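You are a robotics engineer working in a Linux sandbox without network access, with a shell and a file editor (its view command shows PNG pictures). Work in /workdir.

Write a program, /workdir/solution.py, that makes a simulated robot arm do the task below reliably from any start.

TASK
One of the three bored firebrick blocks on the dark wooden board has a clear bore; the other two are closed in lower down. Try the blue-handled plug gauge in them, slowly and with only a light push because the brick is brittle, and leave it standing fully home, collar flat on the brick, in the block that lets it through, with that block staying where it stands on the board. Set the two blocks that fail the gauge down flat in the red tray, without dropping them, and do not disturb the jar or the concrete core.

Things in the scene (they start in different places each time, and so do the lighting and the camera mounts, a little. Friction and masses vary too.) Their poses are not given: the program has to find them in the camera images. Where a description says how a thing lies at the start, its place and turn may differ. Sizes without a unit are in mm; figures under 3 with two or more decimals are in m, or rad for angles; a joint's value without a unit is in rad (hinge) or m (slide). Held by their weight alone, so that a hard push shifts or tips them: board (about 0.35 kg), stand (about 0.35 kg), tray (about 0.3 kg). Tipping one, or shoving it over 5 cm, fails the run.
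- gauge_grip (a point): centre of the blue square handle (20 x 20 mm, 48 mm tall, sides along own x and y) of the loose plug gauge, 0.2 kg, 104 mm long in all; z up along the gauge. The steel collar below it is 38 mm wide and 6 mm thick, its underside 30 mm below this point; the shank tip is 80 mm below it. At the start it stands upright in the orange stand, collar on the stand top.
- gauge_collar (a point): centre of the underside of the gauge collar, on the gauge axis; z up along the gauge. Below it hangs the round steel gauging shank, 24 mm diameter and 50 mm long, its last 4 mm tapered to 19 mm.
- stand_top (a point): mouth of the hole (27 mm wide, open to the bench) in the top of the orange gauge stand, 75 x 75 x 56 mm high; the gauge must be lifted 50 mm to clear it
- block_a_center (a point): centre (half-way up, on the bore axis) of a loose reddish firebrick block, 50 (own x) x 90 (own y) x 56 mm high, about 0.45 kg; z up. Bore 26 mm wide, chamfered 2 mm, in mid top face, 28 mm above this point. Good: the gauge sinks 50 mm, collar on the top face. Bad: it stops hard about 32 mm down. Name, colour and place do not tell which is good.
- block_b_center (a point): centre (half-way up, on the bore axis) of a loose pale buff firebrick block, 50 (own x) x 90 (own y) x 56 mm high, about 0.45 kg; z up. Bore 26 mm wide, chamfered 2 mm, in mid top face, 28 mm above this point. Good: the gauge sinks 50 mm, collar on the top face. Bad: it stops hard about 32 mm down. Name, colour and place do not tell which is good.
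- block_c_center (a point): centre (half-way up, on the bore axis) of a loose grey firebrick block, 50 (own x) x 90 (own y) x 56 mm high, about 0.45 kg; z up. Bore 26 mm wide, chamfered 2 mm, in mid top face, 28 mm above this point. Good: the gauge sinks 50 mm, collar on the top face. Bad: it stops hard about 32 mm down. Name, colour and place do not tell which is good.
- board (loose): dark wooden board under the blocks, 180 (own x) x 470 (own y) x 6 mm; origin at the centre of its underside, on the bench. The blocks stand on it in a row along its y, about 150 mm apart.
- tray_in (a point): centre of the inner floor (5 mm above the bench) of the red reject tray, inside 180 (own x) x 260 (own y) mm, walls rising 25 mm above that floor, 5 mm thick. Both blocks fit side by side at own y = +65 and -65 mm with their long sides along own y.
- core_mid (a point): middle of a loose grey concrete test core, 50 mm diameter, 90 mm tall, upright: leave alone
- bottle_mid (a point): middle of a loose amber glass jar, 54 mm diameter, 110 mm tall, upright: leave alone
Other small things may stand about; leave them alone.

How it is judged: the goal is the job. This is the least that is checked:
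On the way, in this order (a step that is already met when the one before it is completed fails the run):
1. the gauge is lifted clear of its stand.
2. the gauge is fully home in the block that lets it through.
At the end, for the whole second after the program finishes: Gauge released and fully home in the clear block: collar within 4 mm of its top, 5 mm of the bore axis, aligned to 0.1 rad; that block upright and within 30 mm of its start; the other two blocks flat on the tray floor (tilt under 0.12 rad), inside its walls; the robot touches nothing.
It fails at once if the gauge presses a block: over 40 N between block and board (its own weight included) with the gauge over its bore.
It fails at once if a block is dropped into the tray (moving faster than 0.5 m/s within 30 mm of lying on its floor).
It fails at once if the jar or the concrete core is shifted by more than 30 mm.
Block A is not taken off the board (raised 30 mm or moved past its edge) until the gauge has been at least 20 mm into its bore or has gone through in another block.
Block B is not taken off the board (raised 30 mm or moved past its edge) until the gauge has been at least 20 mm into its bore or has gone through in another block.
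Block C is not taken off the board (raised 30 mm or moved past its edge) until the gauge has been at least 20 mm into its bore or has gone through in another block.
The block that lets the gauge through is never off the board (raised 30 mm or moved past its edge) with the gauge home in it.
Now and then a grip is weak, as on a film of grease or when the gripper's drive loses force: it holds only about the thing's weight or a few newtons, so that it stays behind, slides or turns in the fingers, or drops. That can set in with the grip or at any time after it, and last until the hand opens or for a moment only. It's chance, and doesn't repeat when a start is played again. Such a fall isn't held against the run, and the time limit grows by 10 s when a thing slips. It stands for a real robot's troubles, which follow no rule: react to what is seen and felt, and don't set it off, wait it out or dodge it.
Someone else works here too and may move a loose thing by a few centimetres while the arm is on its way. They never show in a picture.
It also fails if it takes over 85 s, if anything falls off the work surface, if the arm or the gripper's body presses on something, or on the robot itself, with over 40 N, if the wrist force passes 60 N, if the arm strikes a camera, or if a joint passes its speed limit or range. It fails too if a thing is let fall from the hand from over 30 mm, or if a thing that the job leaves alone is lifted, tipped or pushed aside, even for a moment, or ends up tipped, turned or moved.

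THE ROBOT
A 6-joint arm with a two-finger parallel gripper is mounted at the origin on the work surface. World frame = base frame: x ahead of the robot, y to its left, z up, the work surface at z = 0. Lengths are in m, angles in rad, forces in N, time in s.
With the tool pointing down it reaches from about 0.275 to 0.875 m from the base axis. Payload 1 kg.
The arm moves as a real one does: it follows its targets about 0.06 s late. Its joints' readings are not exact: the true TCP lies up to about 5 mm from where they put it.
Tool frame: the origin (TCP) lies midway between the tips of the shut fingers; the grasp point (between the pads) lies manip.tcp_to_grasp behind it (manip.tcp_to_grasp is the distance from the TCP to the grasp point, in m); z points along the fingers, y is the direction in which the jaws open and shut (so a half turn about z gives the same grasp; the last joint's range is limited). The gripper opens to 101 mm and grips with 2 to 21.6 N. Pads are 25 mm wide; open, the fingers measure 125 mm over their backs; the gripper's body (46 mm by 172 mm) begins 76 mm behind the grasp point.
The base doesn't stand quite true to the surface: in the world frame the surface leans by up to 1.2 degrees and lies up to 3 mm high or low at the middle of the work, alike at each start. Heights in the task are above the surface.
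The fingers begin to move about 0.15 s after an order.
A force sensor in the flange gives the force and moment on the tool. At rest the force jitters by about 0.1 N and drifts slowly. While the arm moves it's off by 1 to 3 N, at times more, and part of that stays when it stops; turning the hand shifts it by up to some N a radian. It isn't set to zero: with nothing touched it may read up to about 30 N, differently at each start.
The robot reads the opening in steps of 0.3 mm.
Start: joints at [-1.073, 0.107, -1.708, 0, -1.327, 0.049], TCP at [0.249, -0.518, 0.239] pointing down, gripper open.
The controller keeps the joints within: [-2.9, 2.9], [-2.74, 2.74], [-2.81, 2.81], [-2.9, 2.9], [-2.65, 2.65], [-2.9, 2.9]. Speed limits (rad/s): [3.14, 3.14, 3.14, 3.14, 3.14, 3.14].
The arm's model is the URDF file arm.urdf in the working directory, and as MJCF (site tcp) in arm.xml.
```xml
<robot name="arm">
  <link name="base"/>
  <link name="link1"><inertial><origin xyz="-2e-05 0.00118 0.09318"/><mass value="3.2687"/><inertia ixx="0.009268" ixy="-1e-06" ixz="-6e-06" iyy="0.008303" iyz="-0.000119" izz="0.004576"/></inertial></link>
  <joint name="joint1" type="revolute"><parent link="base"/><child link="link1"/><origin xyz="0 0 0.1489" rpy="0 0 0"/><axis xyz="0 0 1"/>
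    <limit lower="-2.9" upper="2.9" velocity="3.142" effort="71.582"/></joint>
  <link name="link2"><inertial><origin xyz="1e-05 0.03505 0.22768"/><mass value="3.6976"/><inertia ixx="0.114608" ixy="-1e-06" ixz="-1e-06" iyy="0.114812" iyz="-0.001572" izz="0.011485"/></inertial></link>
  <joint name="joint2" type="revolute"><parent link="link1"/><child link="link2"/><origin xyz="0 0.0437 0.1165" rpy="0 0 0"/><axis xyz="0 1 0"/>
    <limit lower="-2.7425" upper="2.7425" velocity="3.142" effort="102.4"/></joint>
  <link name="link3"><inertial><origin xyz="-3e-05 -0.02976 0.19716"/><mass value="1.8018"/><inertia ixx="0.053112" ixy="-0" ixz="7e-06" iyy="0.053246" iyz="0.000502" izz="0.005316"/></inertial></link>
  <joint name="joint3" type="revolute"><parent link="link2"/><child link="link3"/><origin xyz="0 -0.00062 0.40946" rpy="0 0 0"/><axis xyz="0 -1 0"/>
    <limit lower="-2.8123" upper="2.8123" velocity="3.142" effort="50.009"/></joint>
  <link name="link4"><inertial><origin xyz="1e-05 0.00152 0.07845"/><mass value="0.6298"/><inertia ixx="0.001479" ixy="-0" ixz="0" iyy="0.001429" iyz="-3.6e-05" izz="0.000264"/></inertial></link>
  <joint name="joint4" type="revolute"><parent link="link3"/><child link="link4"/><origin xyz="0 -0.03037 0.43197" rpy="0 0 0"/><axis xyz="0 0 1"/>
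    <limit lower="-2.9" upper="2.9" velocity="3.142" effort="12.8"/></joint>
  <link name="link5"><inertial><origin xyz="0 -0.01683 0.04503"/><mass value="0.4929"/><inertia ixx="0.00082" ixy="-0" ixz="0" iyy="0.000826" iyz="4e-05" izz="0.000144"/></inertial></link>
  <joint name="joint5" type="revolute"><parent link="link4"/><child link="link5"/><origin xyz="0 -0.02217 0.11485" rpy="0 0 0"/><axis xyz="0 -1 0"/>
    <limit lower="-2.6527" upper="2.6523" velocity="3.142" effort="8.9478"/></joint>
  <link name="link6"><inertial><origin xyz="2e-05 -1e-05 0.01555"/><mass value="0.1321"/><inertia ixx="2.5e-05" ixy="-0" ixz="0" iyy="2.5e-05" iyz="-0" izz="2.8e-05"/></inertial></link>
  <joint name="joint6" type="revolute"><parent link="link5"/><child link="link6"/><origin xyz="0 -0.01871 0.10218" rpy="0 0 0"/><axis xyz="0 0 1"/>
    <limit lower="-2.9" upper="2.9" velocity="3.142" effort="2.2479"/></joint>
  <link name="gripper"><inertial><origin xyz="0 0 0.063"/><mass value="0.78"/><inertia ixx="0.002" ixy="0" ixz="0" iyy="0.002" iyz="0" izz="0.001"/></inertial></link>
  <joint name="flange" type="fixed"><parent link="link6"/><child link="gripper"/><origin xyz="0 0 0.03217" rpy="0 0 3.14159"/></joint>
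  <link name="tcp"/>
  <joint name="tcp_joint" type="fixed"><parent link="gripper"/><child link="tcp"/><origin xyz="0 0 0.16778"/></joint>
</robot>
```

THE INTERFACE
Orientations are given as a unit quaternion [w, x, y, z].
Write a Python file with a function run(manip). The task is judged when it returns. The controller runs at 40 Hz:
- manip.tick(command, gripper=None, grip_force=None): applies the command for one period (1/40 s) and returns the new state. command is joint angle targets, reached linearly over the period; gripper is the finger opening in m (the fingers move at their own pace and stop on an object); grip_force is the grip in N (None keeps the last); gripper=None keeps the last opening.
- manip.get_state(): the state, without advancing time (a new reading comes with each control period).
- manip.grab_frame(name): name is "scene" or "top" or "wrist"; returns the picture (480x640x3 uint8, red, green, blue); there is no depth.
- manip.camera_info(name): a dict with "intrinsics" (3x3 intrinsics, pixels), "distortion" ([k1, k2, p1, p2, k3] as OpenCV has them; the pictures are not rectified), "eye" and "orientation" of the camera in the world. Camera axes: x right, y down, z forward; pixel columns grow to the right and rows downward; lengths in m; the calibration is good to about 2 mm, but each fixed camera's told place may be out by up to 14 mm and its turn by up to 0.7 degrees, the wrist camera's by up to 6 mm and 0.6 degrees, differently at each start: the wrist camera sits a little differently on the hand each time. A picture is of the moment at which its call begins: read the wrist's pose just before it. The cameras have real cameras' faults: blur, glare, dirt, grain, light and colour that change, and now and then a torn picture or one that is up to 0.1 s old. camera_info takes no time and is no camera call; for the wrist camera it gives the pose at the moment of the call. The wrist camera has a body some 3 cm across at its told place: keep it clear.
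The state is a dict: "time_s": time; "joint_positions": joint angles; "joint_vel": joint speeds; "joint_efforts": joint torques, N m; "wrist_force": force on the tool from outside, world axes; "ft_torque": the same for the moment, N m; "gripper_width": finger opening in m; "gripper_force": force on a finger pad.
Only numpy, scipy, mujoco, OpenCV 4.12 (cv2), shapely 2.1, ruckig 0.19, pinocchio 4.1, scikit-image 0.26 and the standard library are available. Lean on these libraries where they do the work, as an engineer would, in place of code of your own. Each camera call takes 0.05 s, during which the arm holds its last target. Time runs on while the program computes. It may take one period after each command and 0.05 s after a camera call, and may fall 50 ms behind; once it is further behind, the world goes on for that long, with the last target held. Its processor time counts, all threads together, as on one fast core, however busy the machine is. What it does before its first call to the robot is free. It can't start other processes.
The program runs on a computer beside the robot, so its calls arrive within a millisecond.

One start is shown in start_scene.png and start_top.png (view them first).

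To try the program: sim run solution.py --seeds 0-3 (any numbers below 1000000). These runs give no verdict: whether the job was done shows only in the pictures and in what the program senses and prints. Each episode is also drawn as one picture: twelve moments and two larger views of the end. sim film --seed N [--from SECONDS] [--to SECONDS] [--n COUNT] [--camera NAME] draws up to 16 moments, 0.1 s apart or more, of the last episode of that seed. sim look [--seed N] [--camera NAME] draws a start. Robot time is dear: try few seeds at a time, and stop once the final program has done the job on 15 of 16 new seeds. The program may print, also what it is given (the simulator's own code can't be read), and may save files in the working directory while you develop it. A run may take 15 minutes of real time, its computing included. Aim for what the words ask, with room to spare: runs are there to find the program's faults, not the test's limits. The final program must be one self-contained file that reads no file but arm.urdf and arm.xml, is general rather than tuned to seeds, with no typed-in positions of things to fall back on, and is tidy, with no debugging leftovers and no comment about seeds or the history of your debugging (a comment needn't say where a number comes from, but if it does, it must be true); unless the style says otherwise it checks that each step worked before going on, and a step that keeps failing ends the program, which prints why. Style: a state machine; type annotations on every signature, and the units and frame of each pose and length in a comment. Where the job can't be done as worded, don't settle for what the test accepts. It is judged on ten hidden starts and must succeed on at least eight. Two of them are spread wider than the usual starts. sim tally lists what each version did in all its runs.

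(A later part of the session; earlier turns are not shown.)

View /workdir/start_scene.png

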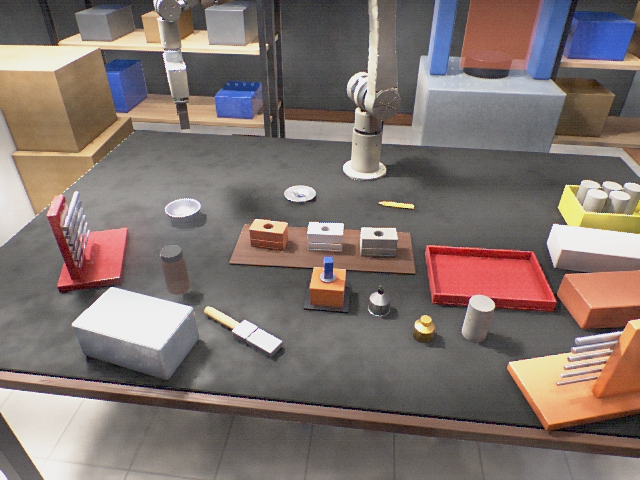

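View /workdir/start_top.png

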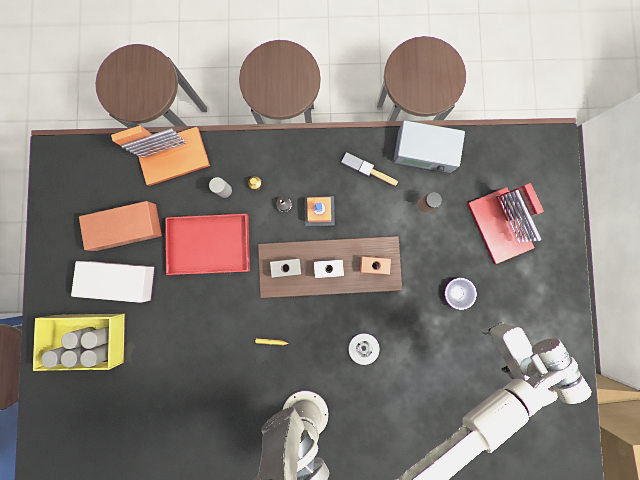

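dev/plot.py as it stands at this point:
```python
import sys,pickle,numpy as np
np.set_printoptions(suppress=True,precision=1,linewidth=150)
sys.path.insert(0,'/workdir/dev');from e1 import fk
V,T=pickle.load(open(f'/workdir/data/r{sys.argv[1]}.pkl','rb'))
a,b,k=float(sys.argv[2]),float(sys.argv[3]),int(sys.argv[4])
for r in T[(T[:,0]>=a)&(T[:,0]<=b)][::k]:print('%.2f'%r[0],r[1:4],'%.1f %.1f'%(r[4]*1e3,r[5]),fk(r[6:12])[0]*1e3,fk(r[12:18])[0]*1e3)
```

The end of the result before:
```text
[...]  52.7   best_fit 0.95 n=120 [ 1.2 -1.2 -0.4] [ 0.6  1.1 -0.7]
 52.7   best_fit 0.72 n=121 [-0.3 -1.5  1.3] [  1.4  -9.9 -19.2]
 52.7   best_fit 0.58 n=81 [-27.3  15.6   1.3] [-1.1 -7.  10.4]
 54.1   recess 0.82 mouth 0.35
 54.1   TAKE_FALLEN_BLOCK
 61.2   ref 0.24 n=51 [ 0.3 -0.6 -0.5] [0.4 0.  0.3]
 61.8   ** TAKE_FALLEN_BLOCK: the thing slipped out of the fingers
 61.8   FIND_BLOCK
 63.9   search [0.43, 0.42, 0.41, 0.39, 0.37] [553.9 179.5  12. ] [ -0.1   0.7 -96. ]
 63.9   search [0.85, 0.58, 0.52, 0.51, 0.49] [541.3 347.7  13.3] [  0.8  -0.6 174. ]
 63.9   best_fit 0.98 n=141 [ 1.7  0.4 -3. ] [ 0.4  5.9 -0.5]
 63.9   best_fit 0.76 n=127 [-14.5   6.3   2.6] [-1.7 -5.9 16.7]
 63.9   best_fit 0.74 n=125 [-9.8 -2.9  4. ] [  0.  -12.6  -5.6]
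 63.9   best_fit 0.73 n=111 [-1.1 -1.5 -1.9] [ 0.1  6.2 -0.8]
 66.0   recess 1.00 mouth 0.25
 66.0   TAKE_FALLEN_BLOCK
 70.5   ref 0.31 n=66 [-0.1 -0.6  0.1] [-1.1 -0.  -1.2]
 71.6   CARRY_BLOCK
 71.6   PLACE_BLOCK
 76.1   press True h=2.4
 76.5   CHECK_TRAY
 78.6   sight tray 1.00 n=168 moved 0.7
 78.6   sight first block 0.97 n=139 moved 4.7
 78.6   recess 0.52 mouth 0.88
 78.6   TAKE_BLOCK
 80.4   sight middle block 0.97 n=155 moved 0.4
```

```bash
cd /workdir; python3 - <<'E'
import pickle,cv2,numpy as np
out=[]
for k in (14,15,16):
  V,T=pickle.load(open(f'data/r{k}.pkl','rb'))
  out.append(np.vstack([[d for d in V if d['st']==s][i]['img'][:,:,::-1] for s,i in(('take_fallen_block',0 if k<16 else 1),('check_tray',-1))]))
cv2.imwrite('pics/m0.png',np.hstack(out))
E
python3 dev/plot.py 16 60 61.9 4
```

View /workdir/pics/m0.png

```bash
cd /workdir; sed -n '/^# The job/,$p' solution.py
```

```text
60.01 [ 4.5 11.3 -2.9] 100.7 0.0 [589.1 344.1  84. ] [589.9 344.5  84.9]
60.11 [ 5.  11.4 -2.8] 100.7 0.0 [586.8 344.3  81.6] [590.2 344.5  85.4]
60.21 [ 4.9 11.7 -1.6] 100.7 0.0 [581.8 344.9  76.6] [586.4 344.6  81. ]
60.31 [ 4.7 10.9 -1.5] 100.7 0.0 [574.7 345.7  69.3] [579.7 344.6  73.6]
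60.41 [ 4.4 12.  -2.4] 100.7 0.0 [566.6 346.7  61. ] [571.4 345.8  65.5]
60.51 [ 3.8 11.6 -2.1] 100.7 0.0 [558.8 347.6  53. ] [563.1 346.9  57.2]
60.61 [ 5.1 10.9 -2.4] 100.7 0.0 [552.7 348.3  46.7] [555.6 347.8  49.7]
60.71 [ 4.2 11.9 -3.3] 100.7 0.0 [549.  348.7  43. ] [550.2 348.6  44.4]
60.81 [ 4.  11.7 -2.4] 100.7 0.0 [547.8 348.9  41.8] [547.9 348.9  42. ]
60.91 [ 4.7 11.3 -2.4] 100.7 0.0 [547.7 348.9  41.7] [548.  348.9  41.9]
61.01 [ 4.7 11.4 -2.2] 100.7 0.0 [547.7 348.9  41.7] [548.1 348.9  42.2]
61.11 [ 4.5 11.1 -2. ] 91.9 0.5 [547.7 348.9  41.7] [547.9 349.   41.9]
61.21 [ 4.6 11.9 -2.9] 90.0 21.0 [547.7 348.9  41.7] [548.1 349.6  41.8]
61.46 [ 4.9 12.2 -2.8] 90.0 21.0 [547.7 348.9  42.8] [548.1 349.6  41.8]
61.56 [ 4.9 12.2 -5.4] 90.0 21.0 [547.8 348.8  48.9] [547.6 349.2  42.5]
61.66 [ 3.3 12.3 -5.6] 90.0 21.0 [547.9 348.7  62.2] [545.2 348.   50.2]
61.76 [ 4.2 12.6 -4.3] 82.5 0.0 [548.1 348.6  81.9] [545.4 348.2  68.4]
61.86 [ 6.1 11.5  0.2] 53.8 0.0 [548.1 348.6  81.9] [550.7 349.7  89.6]
```

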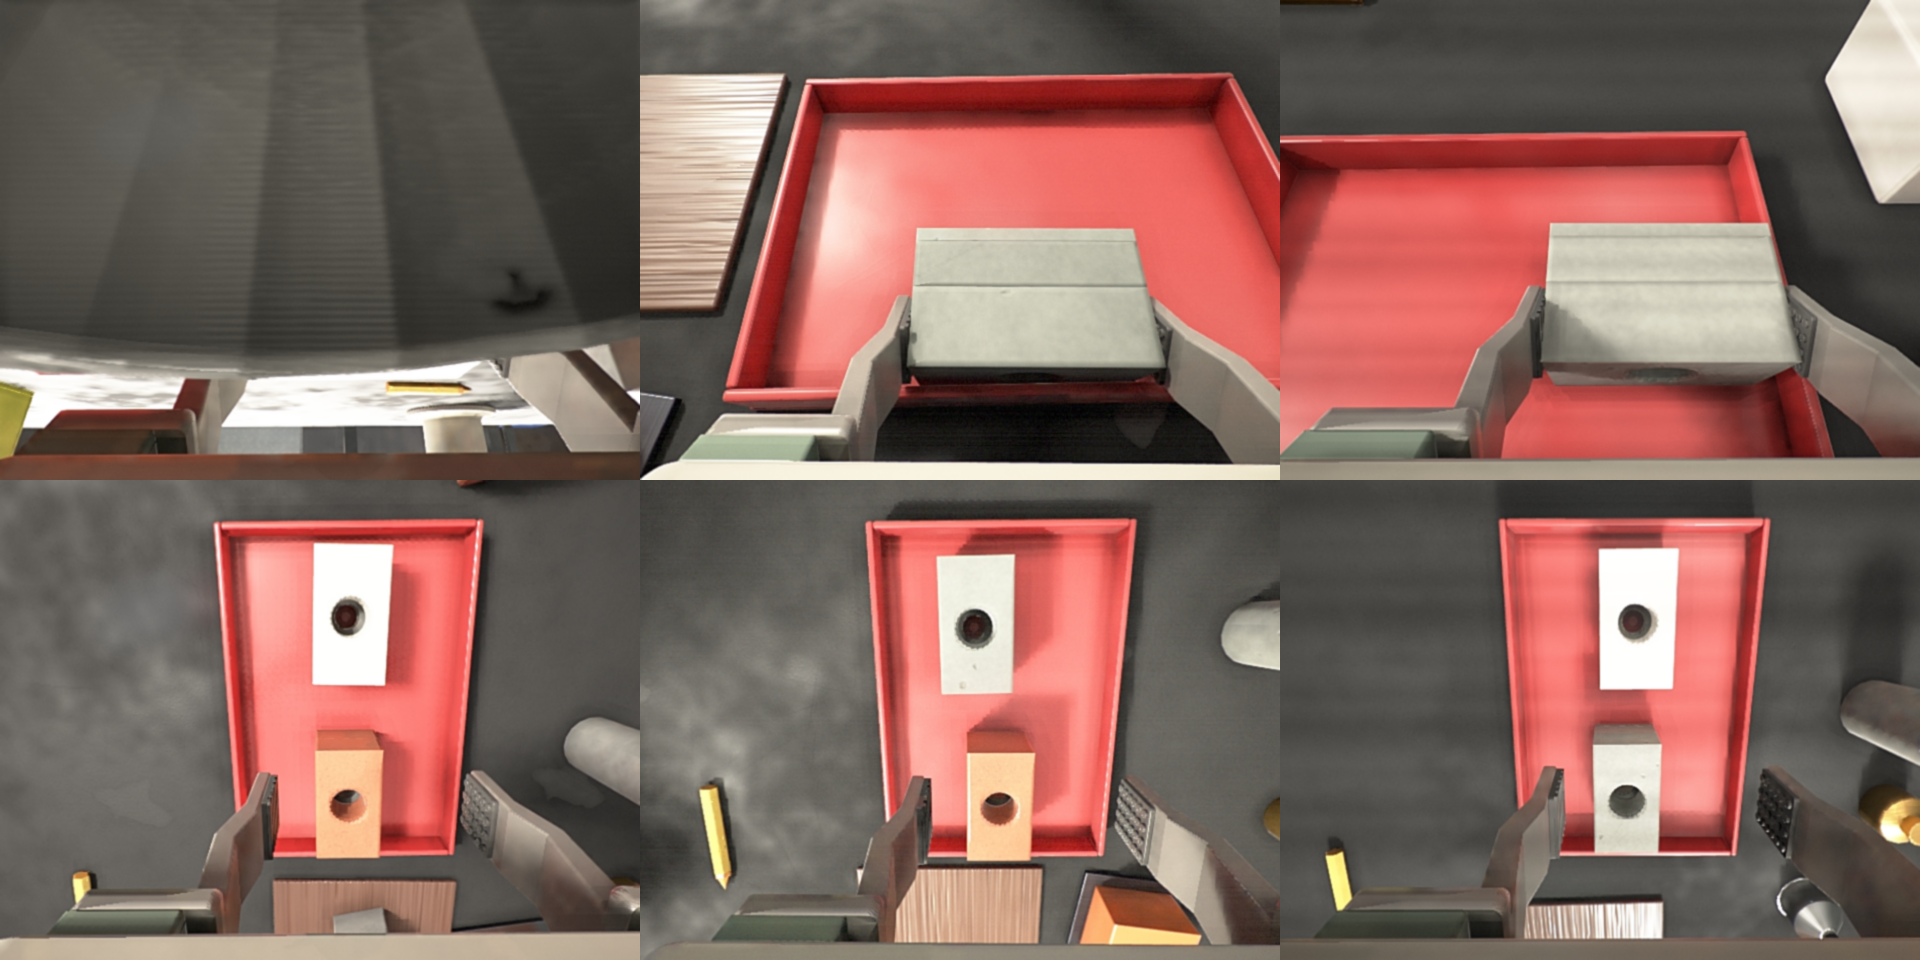

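```text
# The job
# ---------------------------------------------------------------------------------------------

DOWN = pose(turn=(np.pi, 0, 0))  # the tool pointing down, in a frame whose z is up
WORK_AREA, WORK_EXTENT = shift(0.55), (0.33, 0.65)  # middle (world) and half sizes (m) of the reach ahead
TRAVEL_HEIGHT = 0.150  # m, empty fingertips above the surface
CARRY_HEIGHT = 0.120  # m, a carried block's underside above the surface
CARRY_SPEED = 0.4  # m/s, peak
PASSING_GAP = 0.100  # m, from a carried block's middle to the standing gauge
HOVER = 0.030  # m, the carried gauge's tip above a block
TRIAL_LIFT = 0.014  # m, after which a new grip is checked
GAUGE_TIP_HEIGHT = COLLAR_HEIGHT + 0.008  # m, fingertips in the gauge frame: the collar ends any slide
BLOCK_TIP_HEIGHT = 0.023  # m, fingertips in the block frame
GAUGE_OPENING, FALLEN_OPENING, BLOCK_OPENING, WIDE_OPEN = 0.052, 0.042, 0.078, 0.101  # m
BLOCKED_DEPTH = 0.032  # m, where a closed bore stops the gauge
MOUTH_STEP = 0.0035  # m, between tries when the tip lands on the rim
PROBE_SPEED, PROBE_PUSH = 0.020, 6.0  # m/s, N
MAX_FAULTS = 4  # per state, since the job last made progress
LAST_LOOK_BY = 80.0  # s; any later, there is no time for a second look at the gauge


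class State(Enum):
    SURVEY = auto()
    CALIBRATE = auto()
    TAKE_GAUGE = auto()
    LIFT_GAUGE = auto()
    TRY_BORE = auto()
    CHECK_GAUGE = auto()
    FIND_GAUGE = auto()
    TAKE_FALLEN_GAUGE = auto()
    TAKE_BLOCK = auto()
    CARRY_BLOCK = auto()
    PLACE_BLOCK = auto()
    CHECK_TRAY = auto()
    FIND_BLOCK = auto()
    TAKE_FALLEN_BLOCK = auto()
    DONE = auto()


@dataclass(eq=False)
class Thing:
    name: str
    shape: Shape
    template: Template
    pose: Array  # own frame in the world, as last seen
    rest: float = 0.0  # m, its underside above the work surface

    @property
    def top(self) -> Array:
        """Pose of the middle of its top face."""
        return self.pose @ shift(z=self.template.level)


def distance(a: Array, b: Array) -> float:
    """Level distance (m) between two poses."""
    return float(np.linalg.norm(a[:2, 3] - b[:2, 3]))


def tilt(frame: Array) -> float:
    """Angle (rad) between a frame's z and its parent's."""
    return float(np.arccos(np.clip(frame[2, 2], -1, 1)))


def rolled(angle: float) -> Array:
    """A block's frame after a turn (rad) about its long middle axis, in its frame before."""
    return pose((0, 0, BLOCK_HEIGHT / 2), (0, angle, 0)) @ shift(z=-BLOCK_HEIGHT / 2)


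def footprint(frame: Array, width: float, length: float) -> Polygon:
    """A rectangle (m) centred in a frame, seen from above in that frame's parent."""
    return Polygon(apply(frame, corners(width, length, 0))[:, :2])


class Job:
    """The state machine: each state is a method that returns the next state or raises a Fault."""

    board: Thing
    tray: Thing
    stand: Thing
    holder: Thing  # the stand or block that the gauge was last put in
    block: Thing  # the block being taken to the tray

    def __init__(self, manip: Any) -> None:
        self.arm = Arm(manip)
        self.cameras = Cameras(self.arm)
        self.home = self.arm.target  # tool pose that leaves the fixed cameras' view clear
        self.surface = WORK_AREA  # pose of the work surface, z along its normal
        self.blocks: list[Thing] = []
        self.blocked: list[Thing] = []
        self.trayed: list[Thing] = []
        self.clear: Thing | None = None
        self.gauge = np.eye(4)  # world pose while it is out of the hand
        self.felt_home = True  # whether it sank the full length of its shank in the holder
        self.in_hand = np.eye(4)  # pose of the held thing in the tool frame
        self.pads = shift(z=-manip.tcp_to_grasp)  # the grasp point, tool frame
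        self.firm = True  # whether it has stayed as it was gripped
        self.faults: Counter[State] = Counter()

    def run(self) -> None:
        # State: its method, the state after a fault, the state after losing the thing in hand.
        table: dict[State, tuple[Callable[[], State], State, State]] = {
            State.SURVEY: (self.survey, State.SURVEY, State.SURVEY),
            State.CALIBRATE: (self.calibrate, State.SURVEY, State.SURVEY),
            State.TAKE_GAUGE: (self.take_gauge, State.TAKE_GAUGE, State.FIND_GAUGE),
            State.LIFT_GAUGE: (self.lift_gauge, State.TAKE_GAUGE, State.FIND_GAUGE),
            State.TRY_BORE: (self.try_bore, State.TRY_BORE, State.FIND_GAUGE),
            State.CHECK_GAUGE: (self.check_gauge, State.TAKE_GAUGE, State.FIND_GAUGE),
            State.FIND_GAUGE: (self.find_gauge, State.FIND_GAUGE, State.FIND_GAUGE),
            State.TAKE_FALLEN_GAUGE: (self.take_fallen_gauge, State.FIND_GAUGE, State.FIND_GAUGE),
            State.TAKE_BLOCK: (self.take_block, State.TAKE_BLOCK, State.FIND_BLOCK),
            State.CARRY_BLOCK: (self.carry_block, State.CARRY_BLOCK, State.FIND_BLOCK),
            State.PLACE_BLOCK: (self.place_block, State.PLACE_BLOCK, State.FIND_BLOCK),
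            State.CHECK_TRAY: (self.check_tray, State.CHECK_TRAY, State.FIND_BLOCK),
            State.FIND_BLOCK: (self.find_block, State.FIND_BLOCK, State.FIND_BLOCK),
            State.TAKE_FALLEN_BLOCK: (self.take_fallen_block, State.FIND_BLOCK, State.FIND_BLOCK),
        }
        state = State.SURVEY
        while state is not State.DONE:
            step, after_fault, after_loss = table[state]
            try:
                state = step()
            except Fault as fault:
                self.report(f"{state.name}: {fault}")
                self.faults[state] += 1
                if self.faults[state] >= MAX_FAULTS:
                    self.report(f"giving up: {state.name} keeps failing ({fault})")
                    return
                state = after_loss if isinstance(fault, Lost) else after_fault
        self.report("done: the gauge is home and both closed blocks are in the tray")

    def report(self, text: str) -> None:
        print(f"{self.arm.state['time_s']:5.1f} s  {text}")

    # Helpers -----------------------------------------------------------------------------------

    @property
    def up(self) -> Array:
        """Unit normal of the work surface, world axes."""
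        return self.surface[:3, 2]

    @property
    def slanting(self) -> bool:
        """Whether the held thing's axis is well off the fingers'."""
        return tilt(self.in_hand @ DOWN) > 0.4

    def height(self, frame: Array) -> float:
        """Height (m) of a pose above the work surface."""
        return float((frame[:3, 3] - self.surface[:3, 3]) @ self.up)

    def level(self, frame: Array, height: float) -> Array:
        """A pose with the same place and heading, upright at a height (m) above the work surface."""
        local = inverse(self.surface) @ frame
        return self.surface @ shift(local[0, 3], local[1, 3], height, yaw_of(local))

    def rise(self, height: float = TRAVEL_HEIGHT, speed: float = 0.4) -> None:
        """Raise the TCP straight up to at least a height (m) above the work surface."""
        climb = height - self.height(self.arm.target)
        if climb > 0.002:
            self.arm.move(pose(climb * self.up) @ self.arm.target, speed)

    def hover(self, frame: Array, height: float, ways: int = 2) -> None:
        """Bring the empty hand over a pose, the TCP at a height (m) and the tool's x along the pose's y,
        or at the easiest of `ways` even turns from that.
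        """
        self.rise()
        self.arm.move(self.arm.easiest([self.level(frame, height) @ shift(yaw=np.pi / 2 + 2 * np.pi * k / ways) @ DOWN
                                        for k in range(ways)]))

    def sight(self, view: View, thing: Thing, freedom: Freedom = ON_SURFACE) -> Fit | None:
        """Look for a thing within a few centimetres of where it was last seen."""
        cell = 0.003 if thing is self.tray else 0.0015
        matches = view.search(thing.template, self.level(thing.pose, thing.rest), (0.06, 0.06), cell, 0.5, count=4)
        fits = [(score, view.refine(thing.shape, guess, freedom)) for score, guess in matches]
        _, fit = max(fits, key=lambda pair: 2 * pair[0] + pair[1].support)
        return fit if fit.support > GOOD_SUPPORT and len(fit.points) >= 35 else None

    def locate(self, view: View, thing: Thing) -> None:
        fit = self.sight(view, thing, ON_SURFACE if thing.rest == BOARD_SIZE[2] else NEAR_SURFACE)
        if fit is None:
            raise Fault(f"cannot see the {thing.name}")
        thing.pose = self.level(fit.pose, thing.rest)

    def close_on(self, grasp: Array, target: Array, shape: Shape, width: float, opening: float) -> None:
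        """Advance to a tool pose and grip a thing `width` (m) wide that lies at the pose `target`."""
        self.arm.move(grasp @ shift(z=-0.06), 0.3)
        self.arm.move(grasp, 0.12, bump=8.0)
        found = self.arm.grip(0.0)
        if not width - 0.004 < found < width + 0.010:
            self.arm.grip(opening)
            raise Fault(f"the fingers closed to {found * 1000:.0f} mm instead of {width * 1000:.0f}")
        self.arm.held_width = width
        self.in_hand, self.firm = inverse(grasp) @ target, True
        view = self.cameras.view(settle=0.0)
        fit = view.refine(shape, view.tool @ self.in_hand, self.between_pads(JUST_GRIPPED))
        if fit.support > GOOD_SUPPORT:
            self.in_hand = inverse(view.tool) @ fit.pose

    def between_pads(self, sigma: tuple[float, ...]) -> Freedom:
        return Freedom(sigma, inverse(self.in_hand) @ self.pads)

    def swung(self, view: View, angle: float) -> Array:
        """World pose of the held thing if it had swung about the jaws' axis by an angle (rad)."""
        return view.tool @ self.pads @ pose(turn=(0, angle, 0)) @ inverse(self.pads) @ self.in_hand

    def check_grip(self, view: View, shape: Shape) -> None:
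        """See whether the held thing has slid or swung in the fingers, and follow it if so."""
        freedom = self.between_pads(SLIPPING)
        fit = view.refine(shape, view.tool @ self.in_hand, freedom, (8, 5, 3, 2))
        if fit.support < 0.7:
            guesses = [self.swung(view, angle) @ shift(z=slide)
                       for slide in np.arange(-0.024, 0.013, 0.006) for angle in (0, -0.12, 0.12, -0.25, 0.25)]
            rough = sorted((view.refine(shape, guess, freedom, (8, 4)) for guess in guesses), key=lambda one: -one.support)
            far = view.best_fit(shape, [one.pose for one in rough[:4]], freedom, (3, 2))
            fit = far if far.support > fit.support + 0.12 else fit
        change = inverse(view.tool @ self.in_hand) @ fit.pose
        slid = float(np.linalg.norm(change[:3, 3]))
        if fit.support > 0.5 and (slid > 0.004 or tilt(change) > 0.08):
            self.in_hand, self.firm = inverse(view.tool) @ fit.pose, False
            self.report(f"the held thing has moved {slid * 1000:.0f} mm and {tilt(change):.2f} rad in the fingers")

    def trial_lift(self, shape: Shape, opening: float) -> None:
        """Lift the held thing a little; if it does not come along firmly, put it back and let go."""
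        try:
            self.arm.move(pose(TRIAL_LIFT * self.up) @ self.arm.target, 0.06)
            self.check_grip(self.cameras.view(), shape)
            if not self.firm:
                self.arm.press(self.up, TRIAL_LIFT, 0.03, PROBE_PUSH)
                raise Fault("the grip is weak")
        except Fault:
            self.arm.grip(opening)
            raise

    # Finding things ----------------------------------------------------------------------------

    def survey(self) -> State:
        """Find everything roughly with a fixed camera, changing cameras after a failure."""
        self.arm.move(self.home)
        view = self.cameras.view(("top", "scene")[(self.faults[State.SURVEY] + self.faults[State.CALIBRATE]) % 2])

        def find(name: str, shape: Shape, template: Template, cell: float, least: float) -> Thing:
            score, found = view.search(template, WORK_AREA, WORK_EXTENT, cell)[0]
            if score < least:
                raise Fault(f"cannot find the {name}")
            return Thing(name, shape, template, view.refine(shape, found, NEAR_SURFACE, (3, 2)).pose)

        self.board = find("board", BOARD, BOARD_TOP, 0.005, 0.38)
        self.tray = find("tray", TRAY, TRAY_TOP, 0.005, 0.52)
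        self.stand = self.holder = find("stand", STAND, STAND_TOP, 0.004, 0.52)
        matches = view.search(BLOCK_TOP, self.board.pose @ shift(z=BOARD_SIZE[2]), (0.09, 0.235), 0.003, count=3, apart=0.07)
        if matches[-1][0] < 0.42:
            raise Fault("cannot find three blocks on the board")
        row = sorted((found for _, found in matches), key=lambda found: distance(found, self.tray.pose))
        self.blocks = [Thing(f"{name} block", BLOCK, BLOCK_TOP, found, BOARD_SIZE[2])
                       for name, found in zip(("first", "middle", "last"), row)]
        return State.CALIBRATE

    def calibrate(self) -> State:
        """Measure the wrist camera's mount and the surface's lean from views a quarter turn apart."""
        things = {thing.name: thing for thing in [*self.blocks, self.stand]}
        middle = self.level(between(self.board.pose, self.stand.pose, 0.2), 0.0)
        middle[:3, :3] = self.board.pose[:3, :3]
        sightings = []
        for spot, height in ((middle @ shift(yaw=np.pi / 2), 0.27), (middle, 0.27), (self.stand.pose, 0.16)):
            self.hover(spot, height, 4 if spot is self.stand.pose else 2)
            view = self.cameras.view()
            for thing in things.values():
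                fit = self.sight(view, thing, NEAR_SURFACE) if view.shows(thing.top[:3, 3]) else None
                if fit is not None:
                    thing.pose = fit.pose
                    sightings.append((view, thing.name, fit))
        heights = {name: thing.rest for name, thing in things.items()}
        while any(a[1] == b[1] and abs(wrap(yaw_of(a[0].tool) - yaw_of(b[0].tool))) > 1 for a in sightings for b in sightings):
            mount, surface, poses, misfits = calibrate(sightings, heights, self.cameras.mount, self.surface)
            if misfits.max() < 0.9:
                self.cameras.mount, self.surface = mount, surface
                for name, found in poses.items():
                    things[name].pose = found
                return State.TAKE_GAUGE
            del sightings[misfits.argmax()]
        raise Fault("the wrist camera's views do not agree")

    # The gauge ---------------------------------------------------------------------------------

    def gauge_in(self, view: View, holder: Thing) -> Array | None:
        """Pose of the gauge if it stands in a holder: home, or stopped short and free to lean.
        A close call goes to what was felt when it was put in.
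        """
        cases = [(0.0, 0.002, SEATED), (SHANK_LENGTH - BLOCKED_DEPTH, 0.005, ON_ITS_TIP)]
        best, best_merit = None, 1.0
        for proud, play, freedom in cases[:1] if holder is self.stand else cases:
< truncated lines 291-400 >
...> State:
        """Judge by sight whether the released gauge stands home; also the last check of the job."""
        self.see_standing_gauge()
        if self.height(self.gauge) - self.height(self.holder.top) > 0.004:
            self.report(f"the gauge stands proud of the {self.holder.name}")
            self.reject(self.holder)
            return State.TAKE_GAUGE
        self.clear = self.holder
        self.faults.clear()
        return self.next_block() if len(self.trayed) < 2 else State.DONE

    def search_view(self, spot: Array, failures: int) -> tuple[View, Array, tuple[float, float]]:
        """A view in which to search for a lost thing, with the middle and half sizes (m) of the area:
        the wrist camera's over the spot or, after an odd number of failures, the top camera's.
        """
        if failures % 2:
            self.rise(self.height(self.home))
            self.arm.move(self.home)
            return self.cameras.view("top"), self.surface, WORK_EXTENT
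        self.hover(spot, 0.26, 4)
        return self.cameras.view(), self.level(spot, 0.0), (0.18, 0.18)

    def find_gauge(self) -> State:
        """Look for a lost gauge: first in the holes it may have dropped into, then lying about."""
        if self.faults[State.FIND_GAUGE] == 0:
            self.gauge = self.level(self.arm.target, 0.0)
        self.arm.grip(BLOCK_OPENING)
        view, area, extent = self.search_view(self.gauge, self.faults[State.FIND_GAUGE])
        score, fallen = view.search(FALLEN_GAUGE_TOP, area, extent, 0.002 if view.tool is not None else 0.003)[0]
        for holder in [self.stand, *self.blocks]:
            if view.tool is not None and view.shows(holder.top[:3, 3]) and self.gauge_in(view, holder) is not None:
                self.holder = holder
                return State.TAKE_GAUGE if holder is self.stand else State.CHECK_GAUGE
        if score < 0.45:
            raise Fault("cannot find the gauge")
        self.gauge = fallen
        return State.TAKE_FALLEN_GAUGE

    def clearance(self, tool: Array, opening: float) -> float:
        """Rough gap (m) from the hand at a tool pose to the blocks and the stand."""
        back = opening / 2 + 0.012
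        outline = [(x * half_x, y * half_y, z) for x in (-1, 1) for y in np.linspace(-1, 1, 5) for half_x, half_y, z in (
            (0.007, back, 0.0), (0.012, back, -0.022), (0.012, back + 0.012, -0.045), (0.014, back + 0.02, -0.07),
            (0.023, 0.086, -0.087))]
        gaps = []
        for thing, (width, length, height) in [(self.stand, STAND_SIZE), *((block, BLOCK_SIZE) for block in self.blocks)]:
            solid = centred_solid(width, length, -height, height)
            gaps.append((apply(inverse(thing.pose) @ tool, outline) @ solid[:, :3].T - solid[:, 3]).max(axis=1).min())
        return float(min(gaps))

    def take_fallen_gauge(self) -> State:
        """Grip a lying gauge at a slant, so that the hand can turn it upright and still clear the blocks."""
        self.arm.tick(opening=FALLEN_OPENING)
        self.hover(self.gauge @ shift(0.02, yaw=np.pi / 2), TRAVEL_HEIGHT)
        view = self.cameras.view()
        on_board = footprint(self.board.pose, *BOARD_SIZE[:2]).contains(Point(self.gauge[:2, 3]))
        ground = self.level(self.gauge, BOARD_SIZE[2] * on_board)
        ground = view.search(FALLEN_GAUGE_TOP, ground, (0.06, 0.06), 0.0015)[0][1]
        guesses = [ground @ pose((0, 0, COLLAR_RADIUS), (0, np.pi / 2 - slope, 0)) @ shift(yaw=roll)
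                   for slope in (0.15, -0.19) for roll in np.arange(4) * np.pi / 8]
        fit = view.best_fit(GAUGE, guesses, LYING, (8, 6, 4, 3, 2))
        if fit.support < 0.5:
            raise Fault("cannot make out how the gauge lies")
        axis = fit.pose[:3, 2]
        jaws = unit(np.cross(self.up, axis))
        unrolled = fit.pose.copy()
        unrolled[:3, :3] = np.column_stack([np.cross(jaws, axis), jaws, axis])
        grasps = [unrolled @ pose((0, 0, along), (0, -slant, 0)) @ DOWN @ inverse(self.pads)
                  for slant in (0.9, 1.1) for along in (0.030, 0.040)]
        grasp = max(grasps, key=lambda one: min(0.008, self.clearance(one, FALLEN_OPENING)))
        # Half a turn puts the camera on the shank's side, from where it will see the tip and the bore.
        self.turn_to([grasp @ shift(z=-0.11, yaw=np.pi), grasp @ shift(z=-0.11)])
        self.close_on(self.arm.target @ shift(z=0.11), fit.pose, GAUGE, HANDLE_WIDTH, FALLEN_OPENING)
        self.rise(0.20, 0.2)
        self.faults[State.FIND_GAUGE] = 0
        return State.TRY_BORE

    def turn_to(self, goals: Sequence[Array]) -> None:
        """Move to the first of some tool poses that can be reached, if need be turning the long way round."""
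        start = self.arm.target
        for goal in goals:
            turn = wrap(yaw_of(goal) - yaw_of(start))
            for via in (start, start @ shift(yaw=np.sign(turn) * (np.pi - abs(turn) / 2))):
                if self.arm.can_reach([via, goal]):
                    self.arm.move(via)
                    self.arm.move(goal)
                    return
        raise Fault("a pose is out of the arm's reach")

    # The closed blocks -------------------------------------------------------------------------

    def next_block(self) -> State:
        waiting = [block for block in self.blocks if block is not self.clear and block not in self.trayed]
        if not waiting:
            return State.CHECK_GAUGE if self.arm.state["time_s"] < LAST_LOOK_BY else State.DONE
        self.block = waiting[0]
        return State.TAKE_BLOCK

    def take_block(self) -> State:
        block = self.block
        self.arm.tick(opening=BLOCK_OPENING)
        self.hover(block.pose, TRAVEL_HEIGHT + 0.02 * self.faults[State.TAKE_BLOCK])
        view = self.cameras.view()
        undisturbed = block.rest == BOARD_SIZE[2]
        fit = self.sight(view, block) if undisturbed else view.refine(BLOCK, block.pose, PROPPED, (8, 6, 4, 3, 2))
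        if fit is None or fit.support < GOOD_SUPPORT:
            raise Lost(f"cannot see the {block.name}")
        block.pose = fit.pose
        tips = BLOCK_TIP_HEIGHT + (0.0 if undisturbed else 0.010)  # higher, in case a tray wall is beside it
        grasp = self.arm.easiest([block.pose @ shift(z=tips, yaw=side * np.pi / 2) @ DOWN for side in (1, -1)])
        self.close_on(grasp, block.pose, BLOCK, BLOCK_SIZE[0], BLOCK_OPENING)
        self.trial_lift(BLOCK, BLOCK_OPENING)
        return State.CARRY_BLOCK

    def tool_holding(self, frame: Array) -> Array:
        """Tool pose that holds the block at a pose, or half a turn from it."""
        return self.arm.easiest([frame @ shift(yaw=yaw) @ inverse(self.in_hand) for yaw in (0, np.pi)])

    def raise_block(self) -> None:
        self.rise(self.height(self.arm.target) + CARRY_HEIGHT - self.height(self.arm.target @ self.in_hand), 0.25)

    def carry_block(self) -> State:
        """Bring the block towards the tray, round the standing gauge and never over it."""
        self.raise_block()
        start = self.arm.target @ self.in_hand
        route = LineString([start[:2, 3], self.tray.pose[:2, 3]])
        if route.distance(Point(self.gauge[:2, 3])) < 0.9 * PASSING_GAP:
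            ahead = unit(self.tray.pose[:3, 3] - self.gauge[:3, 3]) * (1, 1, 0)
            beside = np.cross(self.up, ahead)
            beside *= -np.sign(beside @ self.gauge[:3, 3])
            for along in (-0.07, 0.07):
                spot = start.copy()
                spot[:3, 3] = self.gauge[:3, 3] + PASSING_GAP * beside + along * ahead
                self.arm.move(self.tool_holding(self.level(spot, CARRY_HEIGHT)), CARRY_SPEED)
        return State.PLACE_BLOCK

    def free_slot(self, forward: float) -> Array | None:
        """A pose on the tray floor (tray frame) clear of the blocks there, trying y's sign `forward` first."""
        taken = [footprint(inverse(self.tray.pose) @ block.pose, *BLOCK_SIZE[:2]) for block in self.trayed]
        for y in np.outer((TRAY_SLOT, TRAY_SLOT + 0.01), (forward, -forward)).flat:
            slot = shift(y=y, z=TRAY_WALL)
            if all(footprint(slot, *BLOCK_SIZE[:2]).distance(other) > 0.012 for other in taken):
                return slot
        return None

    def locate_tray(self, view: View) -> None:
        """Update the tray's pose, and with it the poses of the blocks put in it."""
        before = self.tray.pose
        self.locate(view, self.tray)
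        for block in self.trayed:
            block.pose = self.tray.pose @ inverse(before) @ block.pose

    def place_block(self) -> State:
        """Lower the block onto the tray floor by touch and let go."""
        self.raise_block()
        over = self.tool_holding(self.level(self.tray.pose, CARRY_HEIGHT))
        forward = float(np.copysign(1, over[:3, 0] @ self.tray.pose[:3, 1]))
        if not self.slanting:
            self.arm.move(pose(0.04 * forward * self.tray.pose[:3, 1]) @ over, CARRY_SPEED)
            view = self.cameras.view()
            self.check_grip(view, BLOCK)
            view.screens += [carried(solid, self.in_hand) for solid in BLOCK.solids]
            self.locate_tray(view)
        slot = self.free_slot(forward)
        if slot is None:
            raise Fault("no room in the tray")
        goal = self.tray.pose @ slot
        self.arm.move(self.tool_holding(goal @ shift(z=0.08)), CARRY_SPEED)
        self.arm.move(self.tool_holding(goal @ shift(z=0.010)), 0.14, bump=8.0)
        self.arm.press(self.up, 0.024, 0.025, 7.5)
        if self.height(self.arm.tool @ self.in_hand) > TRAY_WALL + 0.016:
            raise Fault("the block stopped above the tray floor")
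        self.arm.grip(WIDE_OPEN if self.slanting else BLOCK_OPENING)
        self.block.pose, self.block.rest = goal, TRAY_WALL
        self.trayed.append(self.block)
        return State.CHECK_TRAY

    def lies_in_tray(self, found: Array) -> bool:
        """Whether a block at a pose lies flat on the tray floor, inside the walls."""
        local = inverse(self.tray.pose) @ found
        floor = footprint(np.eye(4), TRAY_SIZE[0], TRAY_SIZE[1])
        return tilt(local) < 0.08 and local[2, 3] < 0.016 and floor.contains(footprint(local, *BLOCK_SIZE[:2]))

    def check_tray(self) -> State:
        """Confirm by sight that every block put in the tray lies flat there, the right way up."""
        self.hover(self.tray.pose, 0.18 + 0.03 * self.faults[State.CHECK_TRAY])
        view = self.cameras.view()
        self.locate_tray(view)
        for block in self.trayed:
            fit = self.sight(view, block, NEAR_SURFACE)
            if fit is None or not self.lies_in_tray(fit.pose) or shows_recess(view, fit.pose):
                self.trayed.remove(block)
                self.block = block
                raise Lost(f"the {block.name} does not lie upright in the tray")
            block.pose = fit.pose
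        if len(self.trayed) == 1 and self.free_slot(1.0) is None:
            self.block = self.trayed.pop()
            return State.TAKE_BLOCK
        self.faults.clear()
        return self.next_block()

    def find_block(self) -> State:
        """Look for a lost block: on a bored face or on its side, flat or propped on something."""
        block = self.block
        if self.faults[State.FIND_BLOCK] == 0:
            block.pose = self.level(self.arm.target, 0.0)
        self.arm.grip(WIDE_OPEN)
        view, area, extent = self.search_view(block.pose, self.faults[State.FIND_BLOCK])
        others = [other.pose for other in self.blocks if other is not block]
        props = [pose((0, 0, lift), turn) for lift, turn in (
            (0, (0, 0, 0)), (0.012, (0.3, 0, 0)), (0.012, (-0.3, 0, 0)), (0.01, (0, 0.4, 0)), (0.01, (0, -0.4, 0)))]
        on_side = shift(z=(BLOCK_SIZE[0] - BLOCK_HEIGHT) / 2) @ rolled(np.pi / 2)
        candidates = []
        for template, attitude in ((BLOCK_TOP, np.eye(4)), (BLOCK_SIDE, on_side)):
            top = shift(z=template.level)
            for score, found in view.search(template, area @ shift(z=0.008), extent, 0.002, count=5, apart=0.03):
                if score > 0.5 and all(distance(found, other) > 0.045 for other in others):
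                    guesses = [found @ top @ prop @ inverse(top) @ attitude for prop in props]
                    fit = view.best_fit(BLOCK, guesses, PROPPED, (8, 5, 3, 2))
                    candidates.append((2 * score + fit.support * (len(fit.points) > 70), fit.pose))
        merit, found = max(candidates, key=lambda pair: pair[0], default=(0.0, block.pose))
        if merit < 1.75:
            raise Fault("cannot find the block")
        block.pose, block.rest = found, self.height(found)
        if view.tool is None or tilt(found) > np.pi / 4:
            view = self.face_block()
        if shows_recess(view, block.pose):
            block.pose = block.pose @ rolled(np.pi)
        self.faults[State.FIND_BLOCK] = 0
        if tilt(block.pose) > np.pi / 4:
            return State.TAKE_FALLEN_BLOCK
        if not self.lies_in_tray(block.pose):
            return State.TAKE_BLOCK
        self.trayed.append(block)
        return State.CHECK_TRAY

    def face_block(self) -> View:
        """Take a closer look at one of the found block's bored faces, and call that its top for now."""
        block = self.block
        middle = block.pose @ shift(z=BLOCK_HEIGHT / 2)
        if tilt(block.pose) > np.pi / 4 and block.pose[:3, 2] @ (self.tray.pose[:3, 3] - middle[:3, 3]) < 0:
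            block.pose = block.pose @ rolled(np.pi)
        spot = pose(middle[:3, 3] + 0.17 * block.pose[:3, 2], (0, 0, np.arctan2(-block.pose[0, 1], block.pose[1, 1])))
        self.hover(spot, TRAVEL_HEIGHT)
        view = self.cameras.view()
        fit = view.refine(BLOCK, block.pose, PROPPED, (16, 10, 6, 4, 3, 2) if tilt(block.pose) < np.pi / 4 else (6, 4, 3, 2))
        if fit.support < 0.45:
            raise Fault("cannot make out how the block lies")
        block.pose = fit.pose
        return view

    def take_fallen_block(self) -> State:
        """Grip a toppled block by its ends, at a slant from which the hand can roll it a quarter turn."""
        block = self.block
        upward = inverse(block.pose)[:3, :3] @ self.up
        quarters = round(np.arctan2(upward[0], upward[2]) / (np.pi / 2))
        goal = block.pose @ rolled(np.sign(quarters) * np.pi / 2 * (abs(quarters) - 1))  # to be set down as upright
        slant = goal @ pose((0, 0, BLOCK_HEIGHT / 2), (0, np.sign(quarters) * np.pi / 4, 0))
        grasp = slant @ shift(z=0.020) @ DOWN @ inverse(self.pads)
        self.turn_to([grasp @ shift(z=-0.14, yaw=yaw) for yaw in sorted(
            (0, np.pi), key=lambda yaw: abs(wrap(yaw_of(grasp) + yaw - yaw_of(self.arm.target))))])
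        self.close_on(self.arm.target @ shift(z=0.14), goal, BLOCK, BLOCK_SIZE[1], WIDE_OPEN)
        self.rise(CARRY_HEIGHT + 0.05, 0.25)
        return State.CARRY_BLOCK


def run(manip: Any) -> None:
    Job(manip).run()
```

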